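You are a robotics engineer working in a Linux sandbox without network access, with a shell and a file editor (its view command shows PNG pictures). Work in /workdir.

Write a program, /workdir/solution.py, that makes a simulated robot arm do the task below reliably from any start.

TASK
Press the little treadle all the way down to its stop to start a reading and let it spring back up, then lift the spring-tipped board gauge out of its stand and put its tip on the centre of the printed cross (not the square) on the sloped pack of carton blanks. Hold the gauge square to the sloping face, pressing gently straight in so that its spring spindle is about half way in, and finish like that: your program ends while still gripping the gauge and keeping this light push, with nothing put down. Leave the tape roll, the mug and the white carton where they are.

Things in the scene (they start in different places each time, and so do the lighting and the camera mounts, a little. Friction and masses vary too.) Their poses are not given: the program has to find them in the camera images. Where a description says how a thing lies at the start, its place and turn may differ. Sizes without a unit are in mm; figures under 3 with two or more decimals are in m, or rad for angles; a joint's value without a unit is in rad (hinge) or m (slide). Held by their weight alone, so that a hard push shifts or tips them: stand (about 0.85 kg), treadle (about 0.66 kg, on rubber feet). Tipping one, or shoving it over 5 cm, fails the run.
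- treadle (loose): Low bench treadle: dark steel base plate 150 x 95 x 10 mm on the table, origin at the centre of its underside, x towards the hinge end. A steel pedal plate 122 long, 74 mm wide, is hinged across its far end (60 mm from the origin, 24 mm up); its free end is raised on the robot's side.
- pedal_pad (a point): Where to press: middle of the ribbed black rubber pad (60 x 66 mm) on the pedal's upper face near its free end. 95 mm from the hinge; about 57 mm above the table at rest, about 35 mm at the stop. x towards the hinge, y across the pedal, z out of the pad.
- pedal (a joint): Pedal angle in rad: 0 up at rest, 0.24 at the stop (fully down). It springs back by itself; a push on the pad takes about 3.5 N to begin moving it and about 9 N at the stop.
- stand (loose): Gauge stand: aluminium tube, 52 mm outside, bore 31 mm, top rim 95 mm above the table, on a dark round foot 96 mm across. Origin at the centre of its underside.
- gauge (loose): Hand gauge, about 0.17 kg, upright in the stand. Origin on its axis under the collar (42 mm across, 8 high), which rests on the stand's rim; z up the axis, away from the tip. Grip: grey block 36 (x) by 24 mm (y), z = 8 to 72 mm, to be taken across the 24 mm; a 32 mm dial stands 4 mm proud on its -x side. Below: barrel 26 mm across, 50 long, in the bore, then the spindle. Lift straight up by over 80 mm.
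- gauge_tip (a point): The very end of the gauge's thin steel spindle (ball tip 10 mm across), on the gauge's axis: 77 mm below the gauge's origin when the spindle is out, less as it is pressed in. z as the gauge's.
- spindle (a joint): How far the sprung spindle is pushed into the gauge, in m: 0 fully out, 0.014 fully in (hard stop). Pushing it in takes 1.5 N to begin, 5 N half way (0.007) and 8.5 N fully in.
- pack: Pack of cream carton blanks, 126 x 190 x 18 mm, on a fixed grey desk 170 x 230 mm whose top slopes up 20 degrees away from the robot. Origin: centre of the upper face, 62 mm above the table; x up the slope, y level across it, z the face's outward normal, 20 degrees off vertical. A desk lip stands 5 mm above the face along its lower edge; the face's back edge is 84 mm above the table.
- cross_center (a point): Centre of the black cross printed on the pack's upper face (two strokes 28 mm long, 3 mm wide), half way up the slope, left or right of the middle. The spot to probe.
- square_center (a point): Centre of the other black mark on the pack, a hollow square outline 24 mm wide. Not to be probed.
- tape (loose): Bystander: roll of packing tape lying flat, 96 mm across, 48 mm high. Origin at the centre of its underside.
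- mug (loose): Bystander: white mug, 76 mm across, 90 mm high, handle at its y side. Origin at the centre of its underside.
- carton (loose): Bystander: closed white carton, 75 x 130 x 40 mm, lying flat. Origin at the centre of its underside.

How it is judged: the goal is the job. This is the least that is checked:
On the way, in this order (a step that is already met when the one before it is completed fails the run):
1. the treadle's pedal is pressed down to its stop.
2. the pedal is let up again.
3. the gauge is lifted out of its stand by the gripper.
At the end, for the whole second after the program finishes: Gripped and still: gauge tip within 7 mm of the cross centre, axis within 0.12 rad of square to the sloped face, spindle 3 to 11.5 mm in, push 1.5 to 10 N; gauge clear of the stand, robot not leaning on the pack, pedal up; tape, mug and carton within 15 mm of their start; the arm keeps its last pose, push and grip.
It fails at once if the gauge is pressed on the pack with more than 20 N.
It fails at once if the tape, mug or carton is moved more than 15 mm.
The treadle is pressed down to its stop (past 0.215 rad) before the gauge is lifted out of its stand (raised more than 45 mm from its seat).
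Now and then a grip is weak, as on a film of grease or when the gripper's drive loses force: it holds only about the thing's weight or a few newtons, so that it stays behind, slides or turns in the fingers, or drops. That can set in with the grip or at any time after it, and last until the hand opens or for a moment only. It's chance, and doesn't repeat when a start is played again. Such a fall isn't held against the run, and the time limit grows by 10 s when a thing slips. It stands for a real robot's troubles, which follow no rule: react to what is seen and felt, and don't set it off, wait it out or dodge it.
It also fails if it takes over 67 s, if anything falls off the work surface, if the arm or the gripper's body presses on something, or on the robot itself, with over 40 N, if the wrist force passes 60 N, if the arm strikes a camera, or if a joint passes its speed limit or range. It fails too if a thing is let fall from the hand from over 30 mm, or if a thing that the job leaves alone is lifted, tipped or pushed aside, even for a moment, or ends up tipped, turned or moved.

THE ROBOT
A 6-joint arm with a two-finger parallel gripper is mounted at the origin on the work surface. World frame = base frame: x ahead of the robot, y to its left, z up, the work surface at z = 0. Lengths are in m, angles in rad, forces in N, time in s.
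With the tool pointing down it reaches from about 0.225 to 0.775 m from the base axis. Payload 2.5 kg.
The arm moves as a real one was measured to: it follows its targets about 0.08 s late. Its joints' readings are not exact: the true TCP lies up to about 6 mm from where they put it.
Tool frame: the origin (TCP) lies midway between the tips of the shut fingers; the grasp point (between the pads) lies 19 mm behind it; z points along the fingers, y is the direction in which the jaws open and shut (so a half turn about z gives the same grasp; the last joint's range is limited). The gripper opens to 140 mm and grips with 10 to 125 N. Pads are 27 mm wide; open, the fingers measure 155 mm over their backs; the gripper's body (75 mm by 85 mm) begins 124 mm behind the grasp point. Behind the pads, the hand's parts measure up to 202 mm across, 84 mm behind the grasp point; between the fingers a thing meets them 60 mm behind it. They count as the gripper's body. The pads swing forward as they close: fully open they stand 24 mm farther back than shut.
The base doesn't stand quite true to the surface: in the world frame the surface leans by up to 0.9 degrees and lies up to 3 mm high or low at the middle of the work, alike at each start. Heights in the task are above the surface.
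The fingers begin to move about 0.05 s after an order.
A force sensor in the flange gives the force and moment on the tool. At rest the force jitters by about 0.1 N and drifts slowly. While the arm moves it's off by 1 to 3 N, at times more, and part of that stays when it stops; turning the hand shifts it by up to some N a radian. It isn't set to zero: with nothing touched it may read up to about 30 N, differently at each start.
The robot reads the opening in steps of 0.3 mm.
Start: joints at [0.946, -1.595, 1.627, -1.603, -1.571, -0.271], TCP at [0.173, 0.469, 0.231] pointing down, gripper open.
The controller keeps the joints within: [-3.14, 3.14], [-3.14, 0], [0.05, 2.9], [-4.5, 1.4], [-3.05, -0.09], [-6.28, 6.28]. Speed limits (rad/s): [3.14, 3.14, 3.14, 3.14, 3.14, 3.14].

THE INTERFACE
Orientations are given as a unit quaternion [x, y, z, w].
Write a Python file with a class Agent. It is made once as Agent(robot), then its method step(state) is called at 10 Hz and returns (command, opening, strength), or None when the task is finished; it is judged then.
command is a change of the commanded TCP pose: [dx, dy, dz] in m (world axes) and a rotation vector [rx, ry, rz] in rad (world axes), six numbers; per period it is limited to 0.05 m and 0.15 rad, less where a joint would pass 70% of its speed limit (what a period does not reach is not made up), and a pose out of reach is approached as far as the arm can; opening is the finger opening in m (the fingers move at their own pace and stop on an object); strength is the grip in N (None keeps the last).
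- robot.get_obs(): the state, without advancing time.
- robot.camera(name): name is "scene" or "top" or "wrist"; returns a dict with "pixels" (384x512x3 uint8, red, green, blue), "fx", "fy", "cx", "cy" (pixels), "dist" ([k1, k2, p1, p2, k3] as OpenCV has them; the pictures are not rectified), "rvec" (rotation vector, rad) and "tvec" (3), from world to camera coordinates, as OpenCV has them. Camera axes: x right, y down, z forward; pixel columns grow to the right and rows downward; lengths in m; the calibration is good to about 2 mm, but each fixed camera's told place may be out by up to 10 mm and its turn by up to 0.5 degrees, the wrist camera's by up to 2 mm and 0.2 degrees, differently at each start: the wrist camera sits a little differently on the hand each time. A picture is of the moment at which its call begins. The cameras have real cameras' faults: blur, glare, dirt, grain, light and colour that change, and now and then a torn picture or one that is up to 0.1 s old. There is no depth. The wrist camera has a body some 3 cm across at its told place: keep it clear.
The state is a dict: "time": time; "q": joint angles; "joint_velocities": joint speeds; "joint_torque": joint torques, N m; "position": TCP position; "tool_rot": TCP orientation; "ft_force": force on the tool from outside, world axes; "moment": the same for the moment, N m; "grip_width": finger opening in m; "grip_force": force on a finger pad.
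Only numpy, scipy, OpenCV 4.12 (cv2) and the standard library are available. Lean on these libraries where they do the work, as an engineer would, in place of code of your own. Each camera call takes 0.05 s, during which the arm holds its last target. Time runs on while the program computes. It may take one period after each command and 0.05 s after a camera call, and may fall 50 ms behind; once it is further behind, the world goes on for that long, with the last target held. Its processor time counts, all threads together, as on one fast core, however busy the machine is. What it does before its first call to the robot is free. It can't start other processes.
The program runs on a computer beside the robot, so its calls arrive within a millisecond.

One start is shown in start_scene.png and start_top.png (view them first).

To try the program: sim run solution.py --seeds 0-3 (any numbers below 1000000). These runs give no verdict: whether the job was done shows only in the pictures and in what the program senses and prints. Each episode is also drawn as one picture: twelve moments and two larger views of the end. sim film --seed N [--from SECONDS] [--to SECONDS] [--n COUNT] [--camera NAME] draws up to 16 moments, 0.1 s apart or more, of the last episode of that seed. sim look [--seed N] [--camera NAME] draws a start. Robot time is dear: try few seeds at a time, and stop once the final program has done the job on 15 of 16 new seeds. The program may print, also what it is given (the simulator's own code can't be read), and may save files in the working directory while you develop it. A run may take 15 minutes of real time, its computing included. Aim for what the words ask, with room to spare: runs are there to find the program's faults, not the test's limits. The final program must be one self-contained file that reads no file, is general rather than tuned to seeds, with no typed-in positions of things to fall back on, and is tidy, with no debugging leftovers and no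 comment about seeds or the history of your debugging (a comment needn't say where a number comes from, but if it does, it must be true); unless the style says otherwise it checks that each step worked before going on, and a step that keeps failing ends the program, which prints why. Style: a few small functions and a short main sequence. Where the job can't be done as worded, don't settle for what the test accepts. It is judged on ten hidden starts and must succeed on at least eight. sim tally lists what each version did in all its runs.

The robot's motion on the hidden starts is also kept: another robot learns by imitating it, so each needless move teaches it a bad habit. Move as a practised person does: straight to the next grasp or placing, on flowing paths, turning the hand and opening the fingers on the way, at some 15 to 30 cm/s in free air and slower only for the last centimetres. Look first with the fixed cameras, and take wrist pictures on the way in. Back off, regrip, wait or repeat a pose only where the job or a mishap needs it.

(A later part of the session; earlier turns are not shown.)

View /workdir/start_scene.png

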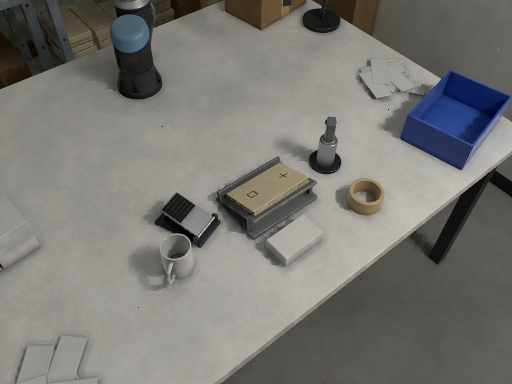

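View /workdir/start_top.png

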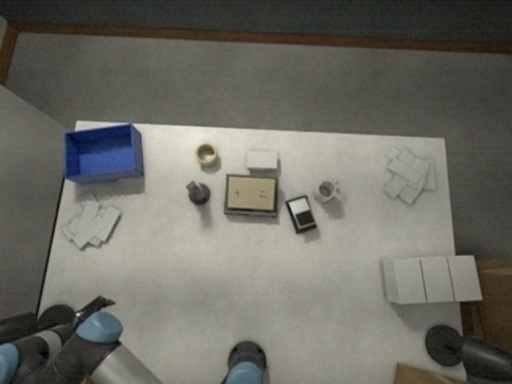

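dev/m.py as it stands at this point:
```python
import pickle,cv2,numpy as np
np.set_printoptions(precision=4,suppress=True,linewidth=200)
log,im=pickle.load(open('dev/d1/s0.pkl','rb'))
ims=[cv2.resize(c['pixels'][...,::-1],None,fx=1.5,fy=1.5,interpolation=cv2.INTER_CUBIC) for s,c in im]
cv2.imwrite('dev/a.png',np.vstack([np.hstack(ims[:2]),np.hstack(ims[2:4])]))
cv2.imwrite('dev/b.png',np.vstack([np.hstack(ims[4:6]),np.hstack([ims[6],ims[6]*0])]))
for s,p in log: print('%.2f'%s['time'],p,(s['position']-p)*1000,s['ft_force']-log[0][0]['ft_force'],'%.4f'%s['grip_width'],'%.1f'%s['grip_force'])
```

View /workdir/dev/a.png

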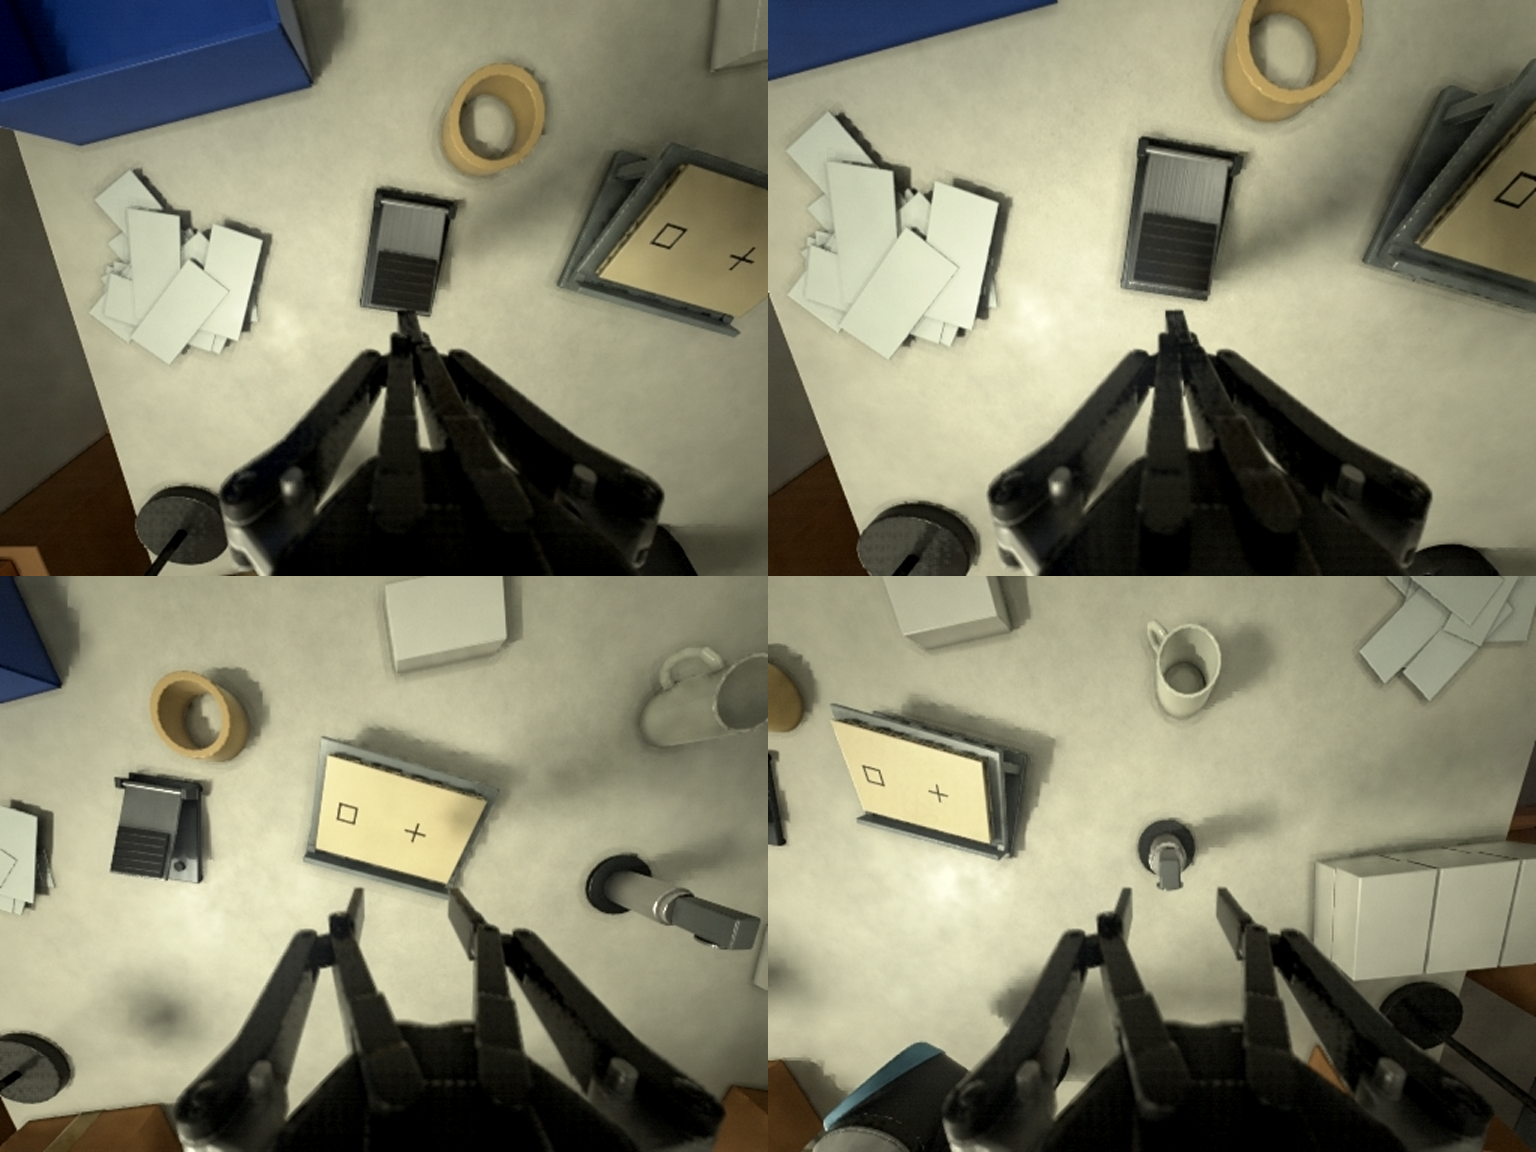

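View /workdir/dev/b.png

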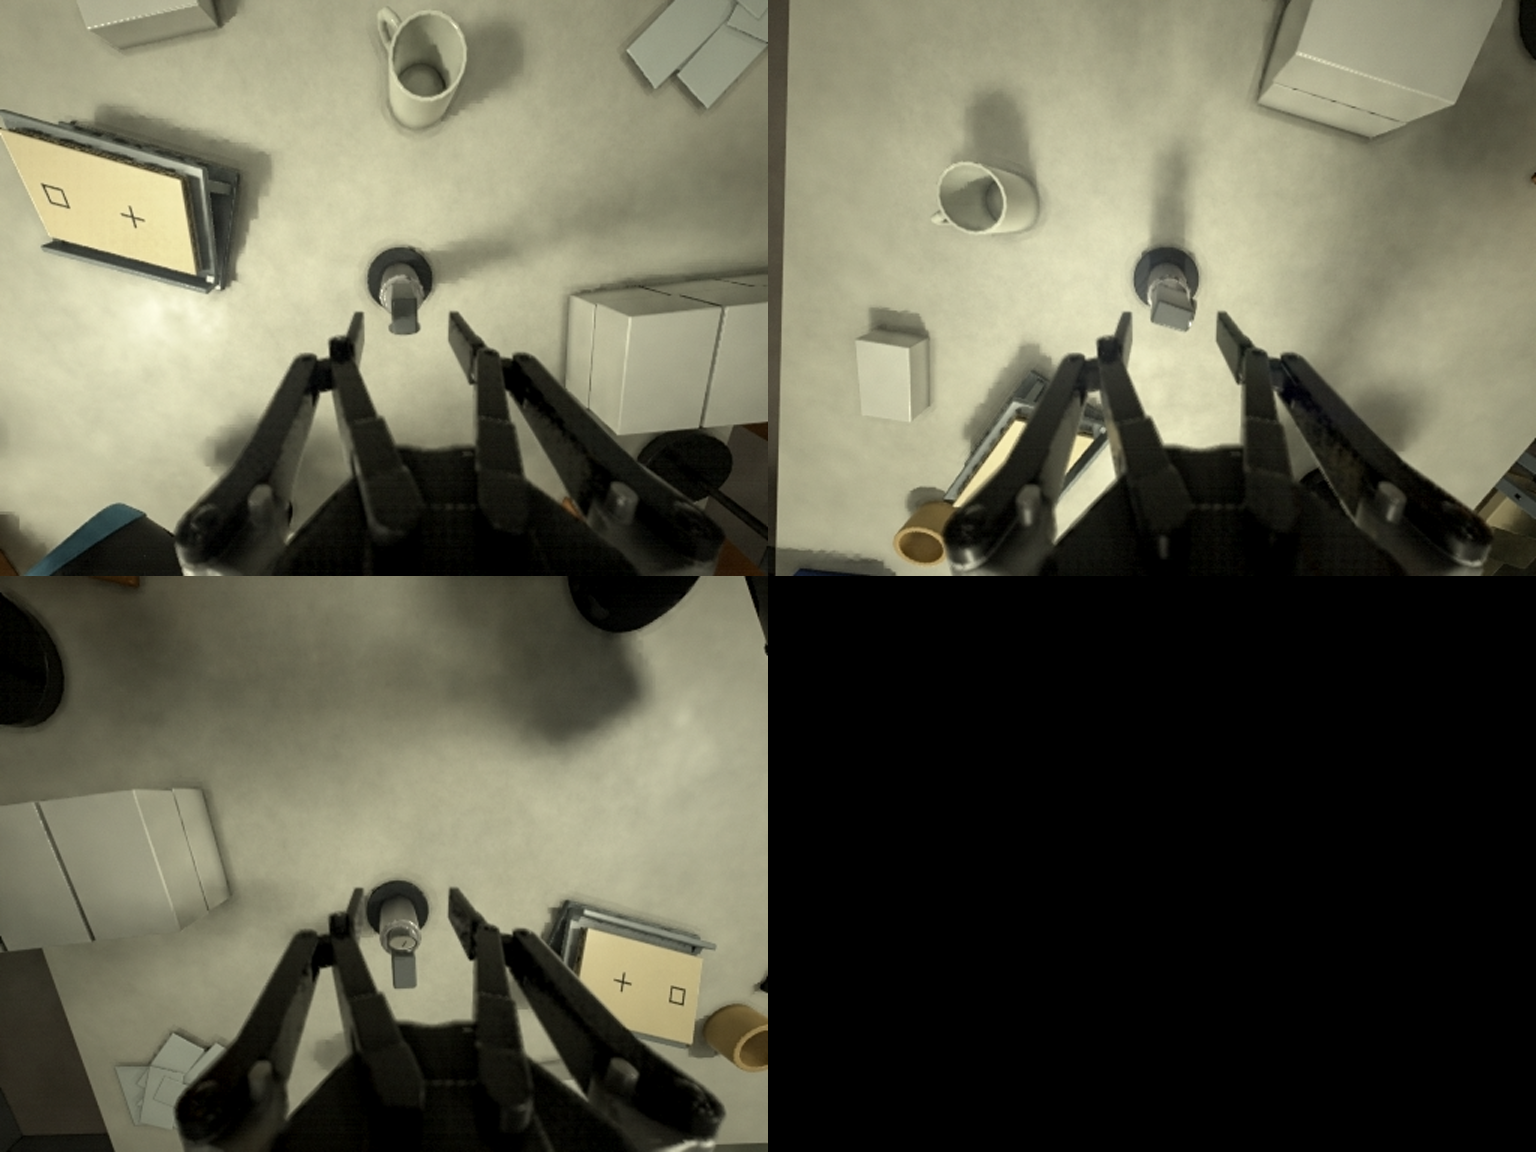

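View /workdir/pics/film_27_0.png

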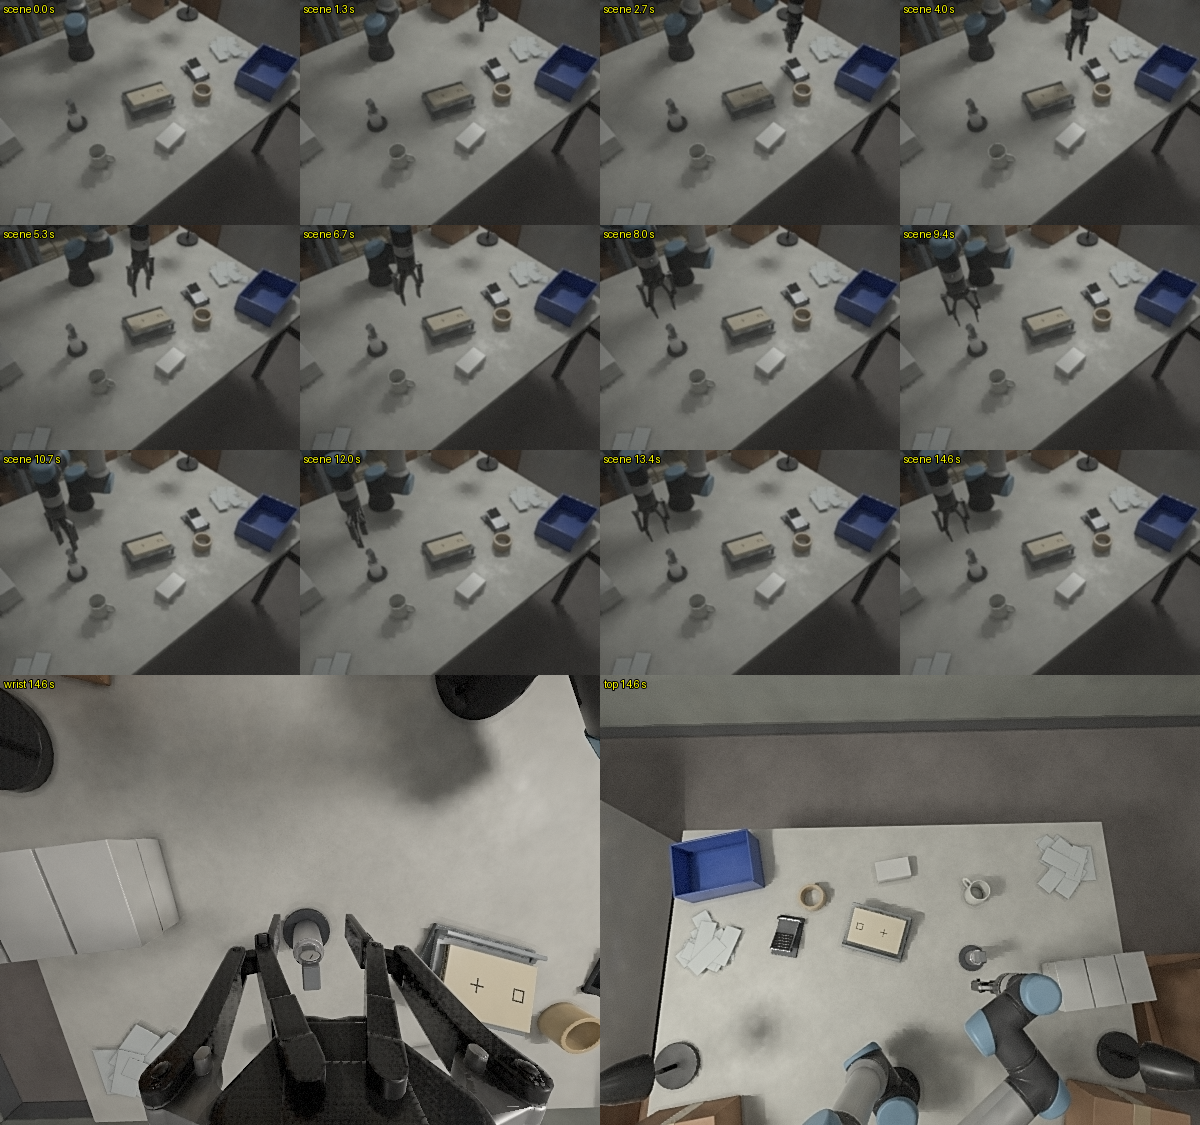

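```bash
cd /workdir; cat > dev/m.py <<'E'
import pickle,cv2,numpy as np
log,im=pickle.load(open('dev/d1/s0.pkl','rb'))
def crop(i,u,v,r): return cv2.resize(im[i][1]['pixels'][v-r:v+r,u-r:u+r,::-1],(500,500),interpolation=cv2.INTER_CUBIC)
a=[crop(1,276,146,65),crop(2,105,170,50),crop(2,450,220,60),crop(4,268,195,38),crop(6,268,240,45),crop(4,95,135,80)]
cv2.imwrite('dev/a.png',np.vstack([np.hstack(a[:3]),np.hstack(a[3:])]))
E
python3 dev/m.py
```

View /workdir/dev/a.png

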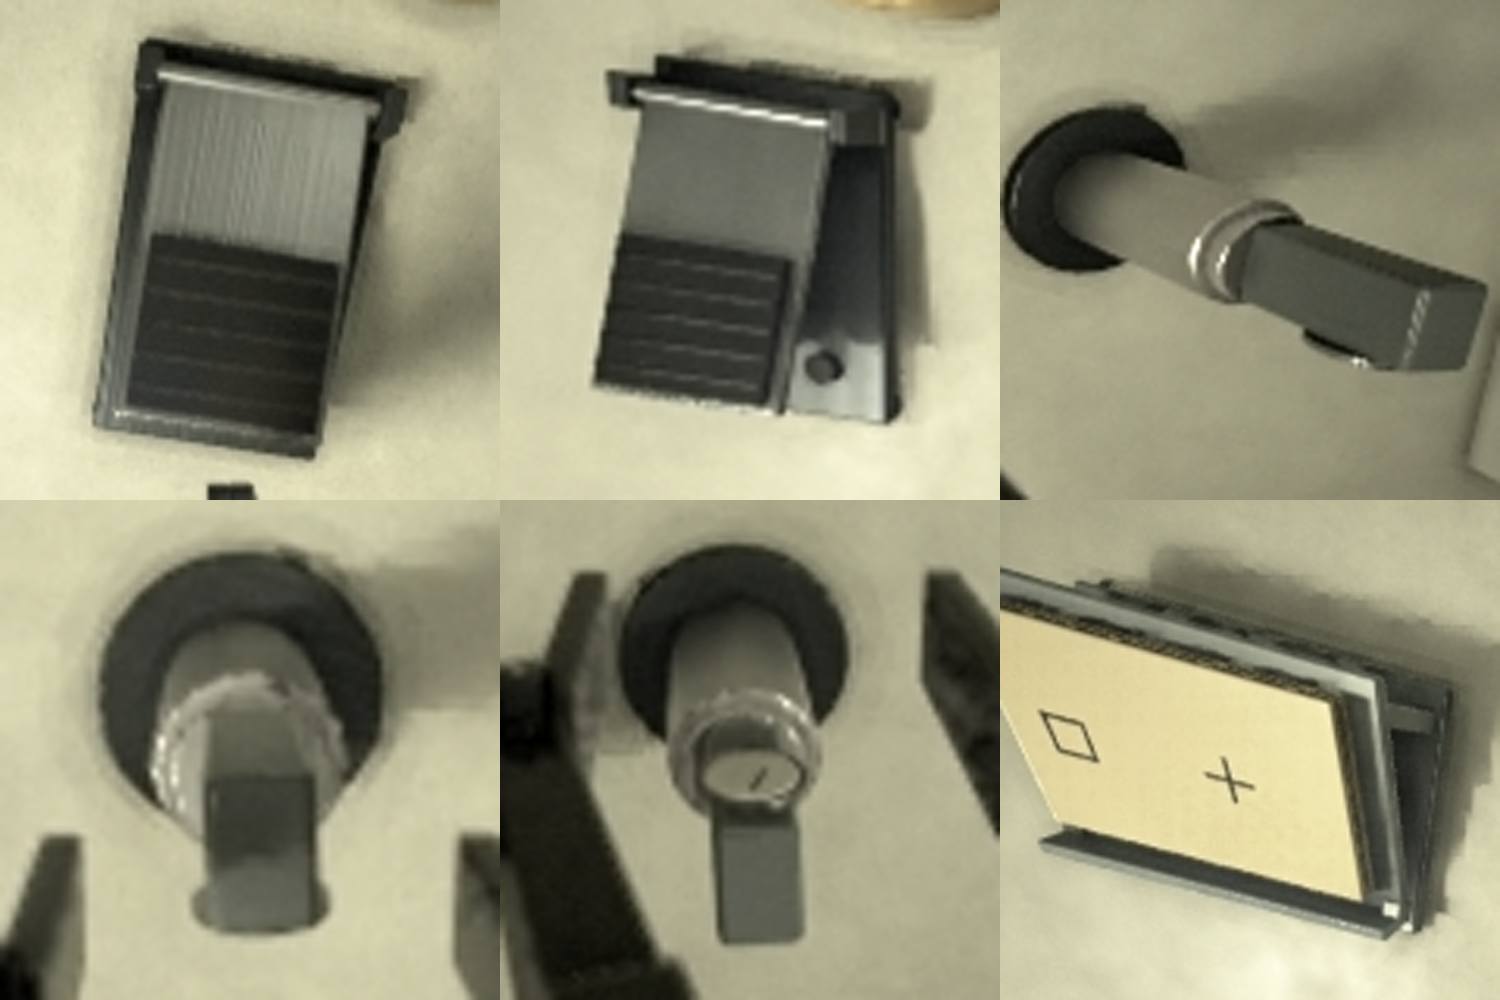

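```bash
cd /workdir; cat > dev/vis.py <<'E'
import cv2
import numpy as np
from scipy import ndimage
from scipy.spatial.transform import Rotation

cv2.setNumThreads(1)
UP = np.array([0.0, 0.0, 1.0])


# ---------------------------------------------------------------- poses (4 x 4 matrices)

def pose(x=0.0, y=0.0, z=0.0, turn=(0.0, 0.0, 0.0)):
    T = np.eye(4)
    T[:3, :3] = cv2.Rodrigues(np.asarray(turn, float))[0]
    T[:3, 3] = x, y, z
    return T


def apply(T, points):
    return points @ T[:3, :3].T + T[:3, 3]


def turn_of(T):
    return Rotation.from_matrix(T[:3, :3]).as_rotvec()


def unit(v):
    return v / np.maximum(np.linalg.norm(v, axis=-1, keepdims=True), 1e-9)


inv = np.linalg.inv


# ---------------------------------------------------------------- shapes

def prism(outline, low, high, place, faceted):
    """A convex solid: its bounding planes, and its edges as rows of
    [point, direction, normal of one face, normal of the other face, is a crease]."""
    a, b = (np.c_[p, np.zeros(len(p))] for p in (outline, np.roll(outline, -1, 0)))
    side = unit(np.cross(b - a, UP))
    rows = []
    for p, q, n, before in zip(a, b, side, np.roll(side, 1, 0)):
        for start, end, other, crease in ((p + low * UP, q + low * UP, -UP, 1), (p + high * UP, q + high * UP, UP, 1),
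                                          (p + low * UP, p + high * UP, before, faceted)):
            count = max(1, round(np.linalg.norm(end - start) / 0.006))
            for s in (np.arange(count) + 0.5) / count:
                directions = np.array([unit(end - start), n, other]) @ place[:3, :3].T
                rows.append(np.r_[apply(place, start + s * (end - start)), directions.ravel(), crease])
    planes = np.vstack([np.c_[side, -(side * a).sum(1)], np.r_[UP, -high], np.r_[-UP, low]]) @ inv(place)
    return planes, np.array(rows)


def box(length, width, low, high, place=np.eye(4)):
    return prism(np.array([[1, 1], [-1, 1], [-1, -1], [1, -1]]) * [length / 2, width / 2], low, high, place, 1)


def cylinder(across, low, high, place=np.eye(4)):
    angle = np.linspace(0, 2 * np.pi, 20, endpoint=False)
    return prism(np.c_[np.cos(angle), np.sin(angle)] * across / 1.985, low, high, place, 0)


def visible_edges(shape, eye):
    """Points and directions of the edges of a shape (a list of solids) that are seen from eye."""
    rows = np.vstack([edges for _, edges in shape])
    one, other = (((eye - rows[:, :3]) * rows[:, k:k + 3]).sum(1) > 0 for k in (6, 9))
    rows = rows[(one != other) | (one & (rows[:, 12] > 0))]
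    for planes, _ in shape:
        outside = rows[:, :3] @ planes[:, :3].T + planes[:, 3] + 0.0003
        rate = (eye - rows[:, :3]) @ planes[:, :3].T + 1e-12
        enter = np.where(rate < 0, -outside / rate, 0).max(1)
        leave = np.where(rate > 0, -outside / rate, 1).min(1)
        rows = rows[np.maximum(enter, 0) >= leave]
    return rows[:, :3], rows[:, 3:6]


PEDAL_TRAVEL = 0.24
HINGE = pose(0.060, 0, 0.024)
PEDAL = HINGE @ pose(turn=(0, 0.27, 0))
FACE = pose(0, 0, 0.062, turn=(0, -np.radians(20), 0))
SEAT = pose(0, 0, 0.095)
TIP = pose(0, 0, -0.077)

TREADLE = [box(0.150, 0.095, 0, 0.010), box(0.122, 0.074, -0.003, 0.003, PEDAL @ pose(-0.066)),
           box(0.060, 0.066, 0.003, 0.007, PEDAL @ pose(-0.095))]
PACK = [box(0.126, 0.190, -0.018, 0, FACE), box(0.170, 0.230, -0.026, -0.018, FACE)]
SIDEWAYS = (0, np.pi / 2, 0)
def gauge(place):
    return [box(0.036, 0.024, 0.008, 0.072, place), cylinder(0.042, 0, 0.008, place),
            cylinder(0.032, -0.022, -0.018, place @ pose(0, 0, 0.052, SIDEWAYS)),
            cylinder(0.026, -0.050, 0, place), cylinder(0.008, -0.077, -0.050, place)]
GAUGE = gauge(np.eye(4))
STAND = [cylinder(0.096, 0, 0.008), cylinder(0.052, 0.008, 0.095)]
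LOADED_STAND = STAND + gauge(SEAT)[:3]


# ---------------------------------------------------------------- pictures

class View:
    """One picture with its camera."""

    def __init__(self, shot):
        self.focal, self.centre = np.array([shot["fx"], shot["fy"]]), np.array([shot["cx"], shot["cy"]])
        self.from_world = pose(*shot["tvec"], turn=shot["rvec"])
        pixels = shot["pixels"]
        if np.any(shot["dist"]):
            pixels = cv2.undistort(pixels, np.c_[np.diag([*self.focal, 1])[:, :2], [*self.centre, 1]], shot["dist"])
        self.image = cv2.GaussianBlur(pixels.astype(np.float32), (0, 0), 0.6)

    def project(self, points, T=np.eye(4)):
        p = apply(self.from_world @ T, points)
        return p[..., :2] / np.maximum(p[..., 2:], 0.01) * self.focal + self.centre

    def sample(self, pixels, image=None):
        return cv2.remap(self.image if image is None else image, pixels.astype(np.float32), None, cv2.INTER_LINEAR, borderMode=cv2.BORDER_REPLICATE)

    def edges(self, shape, T):
        """Visible edge points of a shape at pose T: in its own frame, as pixels, and their normals in the picture."""
        points, directions = visible_edges(shape, inv(self.from_world @ T)[:3, 3])
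        pixels = self.project(points, T)
        along = unit(self.project(points + 0.001 * directions, T) - pixels)
        return points, pixels, along[:, ::-1] * [-1, 1]


def contrast(one, other):
    """How clear an edge between two colours is, from 0 to 1."""
    step = np.linalg.norm(one - other, axis=-1) / ((one + other).mean(-1) + 40)
    return step / (step + 0.15)


def edge_maps(view, blur):
    maps = []
    for angle in np.arange(8) * np.pi / 8:
        ...
E
cat > dev/m.py <<'E'
import sys; sys.path.insert(0,'dev')
import pickle
from vis import *
from scipy.optimize import least_squares
log,im=pickle.load(open('dev/d1/s0.pkl','rb'))
V=[View(c) for s,c in im]
# hand-picked correspondences for a first look
def tri(obs):
    return least_squares(lambda p:np.concatenate([V[i].project(p)-np.array(uv) for i,uv in obs]),[.5,0,0]).x
def c(i,u,v,r,x,y): return (i,(u-r+(x+.5)*2*r/500-.5,v-r+(y+.5)*2*r/500-.5))
np.set_printoptions(precision=4,suppress=True)
print('pad far right',tri([c(1,276,146,65,338,263),c(2,105,170,50,290,256)]))
print('pad far left',tri([c(1,276,146,65,152,233),c(2,105,170,50,120,233)]))
print('pad near right',tri([c(1,276,146,65,322,430),c(2,105,170,50,270,405)]))
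print('base near right',tri([c(1,276,146,65,314,458),c(2,105,170,50,390,420)]))
print('base far left',tri([c(1,276,146,65,142,40),c(2,105,170,50,158,55)]))
print('block top',tri([c(2,450,220,60,445,330),c(4,268,195,38,262,350),c(6,268,240,45,262,380)]))
print('foot',tri([c(2,450,220,60,95,190),c(4,268,195,38,242,192),c(6,268,240,45,235,155)]))
E
python3 dev/m.py
```

```text
pad far right [0.5394 0.3696 0.0444]
pad far left [0.5493 0.4346 0.046 ]
pad near right [0.4826 0.3758 0.0613]
base near right [0.4574 0.3679 0.0059]
base far left [0.6201 0.4392 0.0059]
block top [ 0.4456 -0.2836  0.1687]
foot [ 0.4474 -0.2855  0.0075]
```

```bash
cd /workdir; python3 - <<'E'
s=open('dev/vis.py').read()
s=s[:s.index('def contrast')]
s+='''def contrast(step, level):
    """How clear a colour step is at that brightness, from 0 to 1."""
    return step / (step + 0.08 * (level + 25))


def edge_maps(view):
    """Edge clearness across 8 directions, spread by a pixel, one map below the other."""
    gx, gy = (cv2.Sobel(view.image, cv2.CV_32F, *d, scale=1 / 8) for d in ((1, 0), (0, 1)))
    mean = np.full((1, 3), 1 / 3)
    xx, xy, yy, level = (cv2.transform(v, mean) for v in (gx * gx, gx * gy, gy * gy, view.image))
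    clear = contrast(np.sqrt(xx + yy), level)
    c, s = (xx - yy) / (xx + yy + 1), 2 * xy / (xx + yy + 1)
    angles = np.arange(8) * np.pi / 4
    return np.vstack([cv2.GaussianBlur(clear * np.maximum(c * float(np.cos(a)) + s * float(np.sin(a)), 0), (0, 0), 0.8) for a in angles])


def match(shape, view, maps, T, shifts, count=60):
    """How well the shape's edges lie on the picture's edges, at pose T moved by each of shifts."""
    points, _, normals = view.edges(shape, T)
    some = np.linspace(0, len(points) - 1, count).astype(int)
    rows = np.round(np.arctan2(normals[some, 1], normals[some, 0]) * 8 / np.pi) % 8 * len(view.image)
    p = np.float32(apply(view.from_world @ T, points[some]).T)[:, :, None] + np.float32(view.from_world[:3, :3] @ shifts.T)[:, None]
    u, v = (p[k] / p[2] * float(view.focal[k]) + float(view.centre[k]) for k in (0, 1))
    v = np.clip(v, 0, len(view.image) - 1) + np.float32(rows)[:, None]
    return cv2.remap(maps, u, v, cv2.INTER_LINEAR).mean(0)


GRID = 0.006
XS, YS = np.arange(0.27, 0.78, GRID), np.arange(-0.6, 0.6, GRID)


def search(shape, views, turns):
    tile = np.stack(np.meshgrid(XS - XS.mean(), (np.arange(40) - 19.5) * GRID, [0], indexing="ij"), -1).reshape(-1, 3)
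    total = 0
    for (view, maps), slack in zip(views, (1, 7)):
        score = [np.hstack([match(shape, view, maps, pose(XS.mean(), y) @ turn, tile).reshape(len(XS), -1) for y in YS.reshape(-1, 40).mean(1)]) for turn in turns]
        total = total + ndimage.maximum_filter(np.array(score), (1, slack, slack))
    k, i, j = np.unravel_index(total.argmax(), total.shape)
    rest=total.max(0).copy(); rest[max(i-10,0):i+10,max(j-10,0):j+10]=0
    search.info=(total.max(),rest.max())
    return pose(XS[i], YS[j]) @ turns[k]


def fit(shape, views, T, spread, reaches=(4, 3, 2, 1.2, 0.8)):
    """Move a pose until the shape's edges lie on those of the pictures. spread: how far it may be out
    along and about its own axes. Returns the pose and how clearly the edges were found (0 to 1)."""
    moved = np.zeros(6)
    nudges = [pose(*d[:3], turn=d[3:]) for d in np.eye(6) * 1e-4]
    for reach in reaches:
        A, b, found = [np.diag(1 / np.maximum(spread, 1e-6))], [-moved / np.maximum(spread, 1e-6)], []
        for view in views:
            points, pixels, normals = view.edges(shape, T)
            offsets = np.arange(-2 * reach - 1.5, 2 * reach + 1.6, 0.5)
            line = view.sample(pixels[:, None] + offsets[:, None] * normals[:, None])
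            step = np.linalg.norm(line[:, 2:] - line[:, :-2], axis=2) / 1.73
            left, peak, right = step[:, :-2], step[:, 1:-1], step[:, 2:]
            clear = contrast(peak, line[:, 2:-2].mean(2)) * (peak > left) * (peak >= right)
            where = offsets[2:-2] + 0.25 * (right - left) / np.maximum(2 * peak - left - right, 1e-3)
            weight = clear * np.exp(-0.5 * (where / reach) ** 2)
            best = np.arange(len(points)), weight.argmax(1)
            slopes = np.array([((view.project(points, T @ d) - pixels) * normals).sum(1) / 1e-4 for d in nudges]).T
            A.append(slopes * weight[best][:, None] / 0.5)
            b.append(where[best].clip(-10,10) * weight[best] / 0.5)
            found.append(weight[best].mean())
        change = np.linalg.lstsq(np.vstack(A), np.concatenate(b), rcond=None)[0]
        T, moved = T @ pose(*change[:3], turn=change[3:]), moved + change
    return T, np.mean(found)
'''
open('dev/vis.py','w').write(s)
E
cat > dev/util.py <<'E'
import cv2,numpy as np,pickle
np.set_printoptions(precision=4,suppress=True,linewidth=200)
def draw(view,items,size=300,r=None,raw=None):
    px=[view.edges(s,T)[1] for s,T in items]
    a=np.vstack(px);c=(a.min(0)+a.max(0))/2;r=r or (a.max(0)-a.min(0)).max()*.5+10
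    k=size/2/r;M=np.array([[k,0,size/2-k*c[0]],[0,k,size/2-k*c[1]]])
    im=cv2.warpAffine(np.uint8(view.image if raw is None else raw)[...,::-1],M,(size,size),flags=cv2.INTER_CUBIC)
    for p in a: cv2.circle(im,tuple(np.int32((M@[*p,1])*16)),14,(0,0,255),-1,cv2.LINE_AA,4)
    return im
def sheet(ims,n,f):
    ims=list(ims)+[ims[0]*0]*(-len(ims)%n)
    cv2.imwrite(f,np.vstack([np.hstack(ims[i:i+n]) for i in range(0,len(ims),n)]))
def yaw(T): return np.arctan2(T[1,0],T[0,0])
E
cat > dev/t1.py <<'E'
import sys,time; sys.path.insert(0,'dev')
from vis import *; from util import *
yaws=lambda a,s:[pose(turn=(0,0,y)) for y in np.arange(-a,a+.01,s)]
ims=[]
for i in range(24):
    d=pickle.load(open(f'dev/d0/s{i}.pkl','rb'));t=time.process_time()
    V=[View(d[n][0]) for n in('top','scene')];M=[(v,edge_maps(v)) for v in V]
    o=''
    for sh,tu in((PACK,yaws(.6,.1)),(TREADLE,yaws(1.05,.15)),(STAND,yaws(0,1))):
        T=search(sh,M,tu);o+=' | %.2f %.2f'%search.info
        F=[fit(sh,[v],T,np.array([.02,.02,0,0,0,.2 if sh is not STAND else 0])) for v in V]
        o+=' %s %.2f d%s'%(T[:2,3].round(3),yaw(F[0][0]),np.int32((F[0][0]-F[1][0])[:2,3]*1000))
        ims+=[draw(v,[(sh,f[0])],150) for v,f in zip(V,F)]
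    print(i,'%.2f'%(time.process_time()-t),o)
sheet(ims,12,'dev/a.png')
E
python3 dev/t1.py
```

View /workdir/dev/a.png

```text
0 1.30  | 0.75 0.46 [0.546 0.066] -0.29 d[ 4 -1] | 0.76 0.61 [0.54  0.402] -0.15 d[  8 -11] | 1.00 0.51 [ 0.444 -0.282] 0.00 d[17 -4]
1 0.78  | 0.79 0.51 [0.636 0.072] 0.27 d[-8  0] | 0.97 0.59 [ 0.582 -0.258] -0.32 d[3 1] | 0.89 0.49 [0.57  0.354] 0.00 d[-11  15]
2 0.75  | 0.77 0.42 [ 0.6  -0.03] -0.24 d[11 -6] | 0.99 0.59 [0.498 0.246] -0.70 d[ 6 -1] | 1.02 0.61 [ 0.588 -0.372] -0.00 d[ 10 -10]
3 0.75  | 0.73 0.47 [0.516 0.024] 0.05 d[ 0 -2] | 1.04 0.62 [ 0.432 -0.228] -0.19 d[-9 -4] | 0.97 0.60 [0.54  0.378] -0.00 d[-2  1]
4 0.74  | 0.77 0.43 [ 0.546 -0.072] -0.26 d[5 0] | 0.99 0.54 [0.528 0.33 ] 0.45 d[ 7 -7] | 0.85 0.52 [ 0.6   -0.354] -0.00 d[4 0]
5 0.74  | 0.85 0.53 [0.648 0.036] -0.13 d[0 3] | 0.97 0.64 [ 0.498 -0.402] -0.23 d[-6  2] | 0.86 0.63 [0.582 0.264] 0.00 d[4 4]
6 0.76  | 0.80 0.47 [ 0.654 -0.126] -0.07 d[-3  0] | 0.98 0.61 [0.54  0.282] -0.50 d[-13   2] | 0.94 0.67 [ 0.45  -0.216] 0.00 d[-2 -5]
7 0.77  | 0.73 0.43 [ 0.588 -0.12 ] 0.24 d[ 7 -3] | 1.03 0.63 [ 0.564 -0.348] -0.14 d[ 3 -8] | 1.06 0.63 [0.42  0.216] -0.00 d[  6 -13]
8 0.77  | 0.81 0.48 [0.516 0.054] 0.17 d[-1  4] | 1.02 0.62 [0.462 0.318] -0.04 d[-14   7] | 1.04 0.65 [ 0.552 -0.186] -0.00 d[-14   0]
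9 0.76  | 0.74 0.42 [0.612 0.   ] 0.16 d[12  3] | 0.85 0.62 [0.444 0.414] 0.52 d[20 -5] | 1.01 0.57 [ 0.618 -0.324] 0.00 d[13 -3]
10 0.77  | 0.83 0.48 [ 0.618 -0.126] -0.21 d[-4 -2] | 0.88 0.53 [0.48  0.366] 0.26 d[ -8 -11] | 0.91 0.52 [ 0.498 -0.378] 0.00 d[-5 -7]
11 0.76  | 0.79 0.41 [ 0.576 -0.036] -0.28 d[-2  8] | 0.93 0.55 [0.444 0.444] 0.24 d[-8  7] | 0.80 0.50 [ 0.456 -0.366] 0.00 d[1 5]
12 0.79  | 0.74 0.40 [0.6   0.084] -0.20 d[1 2] | 0.97 0.61 [0.528 0.384] 0.08 d[-13  10] | 0.89 0.58 [ 0.42  -0.258] 0.00 d[-10   8]
13 0.74  | 0.81 0.48 [0.498 0.072] -0.14 d[1 3] | 0.92 0.63 [0.594 0.312] 0.32 d[0 7] | 1.06 0.58 [ 0.51  -0.234] -0.00 d[8 2]
14 0.80  | 0.69 0.41 [ 0.66  -0.024] 0.21 d[3 1] | 0.96 0.57 [ 0.582 -0.276] 0.33 d[-2  0] | 1.09 0.64 [0.42 0.27] 0.00 d[4 0]
15 0.91  | 0.84 0.47 [0.6   0.006] -0.27 d[0 4] | 0.94 0.63 [0.576 0.288] 0.65 d[-4  1] | 0.84 0.55 [ 0.534 -0.27 ] 0.00 d[0 0]
16 0.97  | 0.73 0.46 [ 0.666 -0.114] -0.09 d[ 2 -5] | 0.97 0.58 [0.564 0.168] -0.02 d[-15 -12] | 0.91 0.54 [ 0.42  -0.246] 0.00 d[3 0]
17 0.95  | 0.84 0.51 [ 0.624 -0.036] -0.07 d[0 4] | 0.93 0.61 [0.486 0.366] -0.14 d[-12   8] | 0.95 0.59 [ 0.432 -0.33 ] 0.00 d[-7  7]
18 0.93  | 0.73 0.41 [ 0.516 -0.006] -0.26 d[-2  2] | 0.90 0.52 [0.486 0.45 ] 0.66 d[-12  -1] | 0.92 0.52 [ 0.528 -0.234] 0.00 d[-6 -2]
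19 0.94  | 0.85 0.42 [ 0.564 -0.048] -0.26 d[3 6] | 0.88 0.60 [ 0.438 -0.402] 0.36 d[14  5] | 1.01 0.55 [0.6  0.33] 0.00 d[15  6]
20 0.94  | 0.82 0.49 [0.444 0.102] 0.01 d[2 0] | 0.97 0.61 [0.528 0.306] -0.11 d[-17   0] | 0.87 0.63 [ 0.42 -0.3 ] -0.00 d[-6 -8]
21 0.84  | 0.74 0.39 [0.558 0.096] -0.25 d[11  2] | 0.96 0.57 [ 0.618 -0.234] -0.31 d[4 0] | 0.85 0.61 [0.606 0.36 ] 0.00 d[13  3]
22 0.74  | 0.67 0.37 [ 0.576 -0.042] 0.10 d[ 6 -2] | 0.86 0.60 [ 0.546 -0.306] 0.80 d[  0 -14] | 0.96 0.55 [0.564 0.342] -0.00 d[ 6 -8]
23 0.74  | 0.72 0.42 [0.648 0.066] -0.24 d[ 5 -6] | 1.03 0.57 [0.486 0.312] 0.58 d[  3 -11] | 1.03 0.51 [ 0.426 -0.234] 0.00 d[  2 -13]
```

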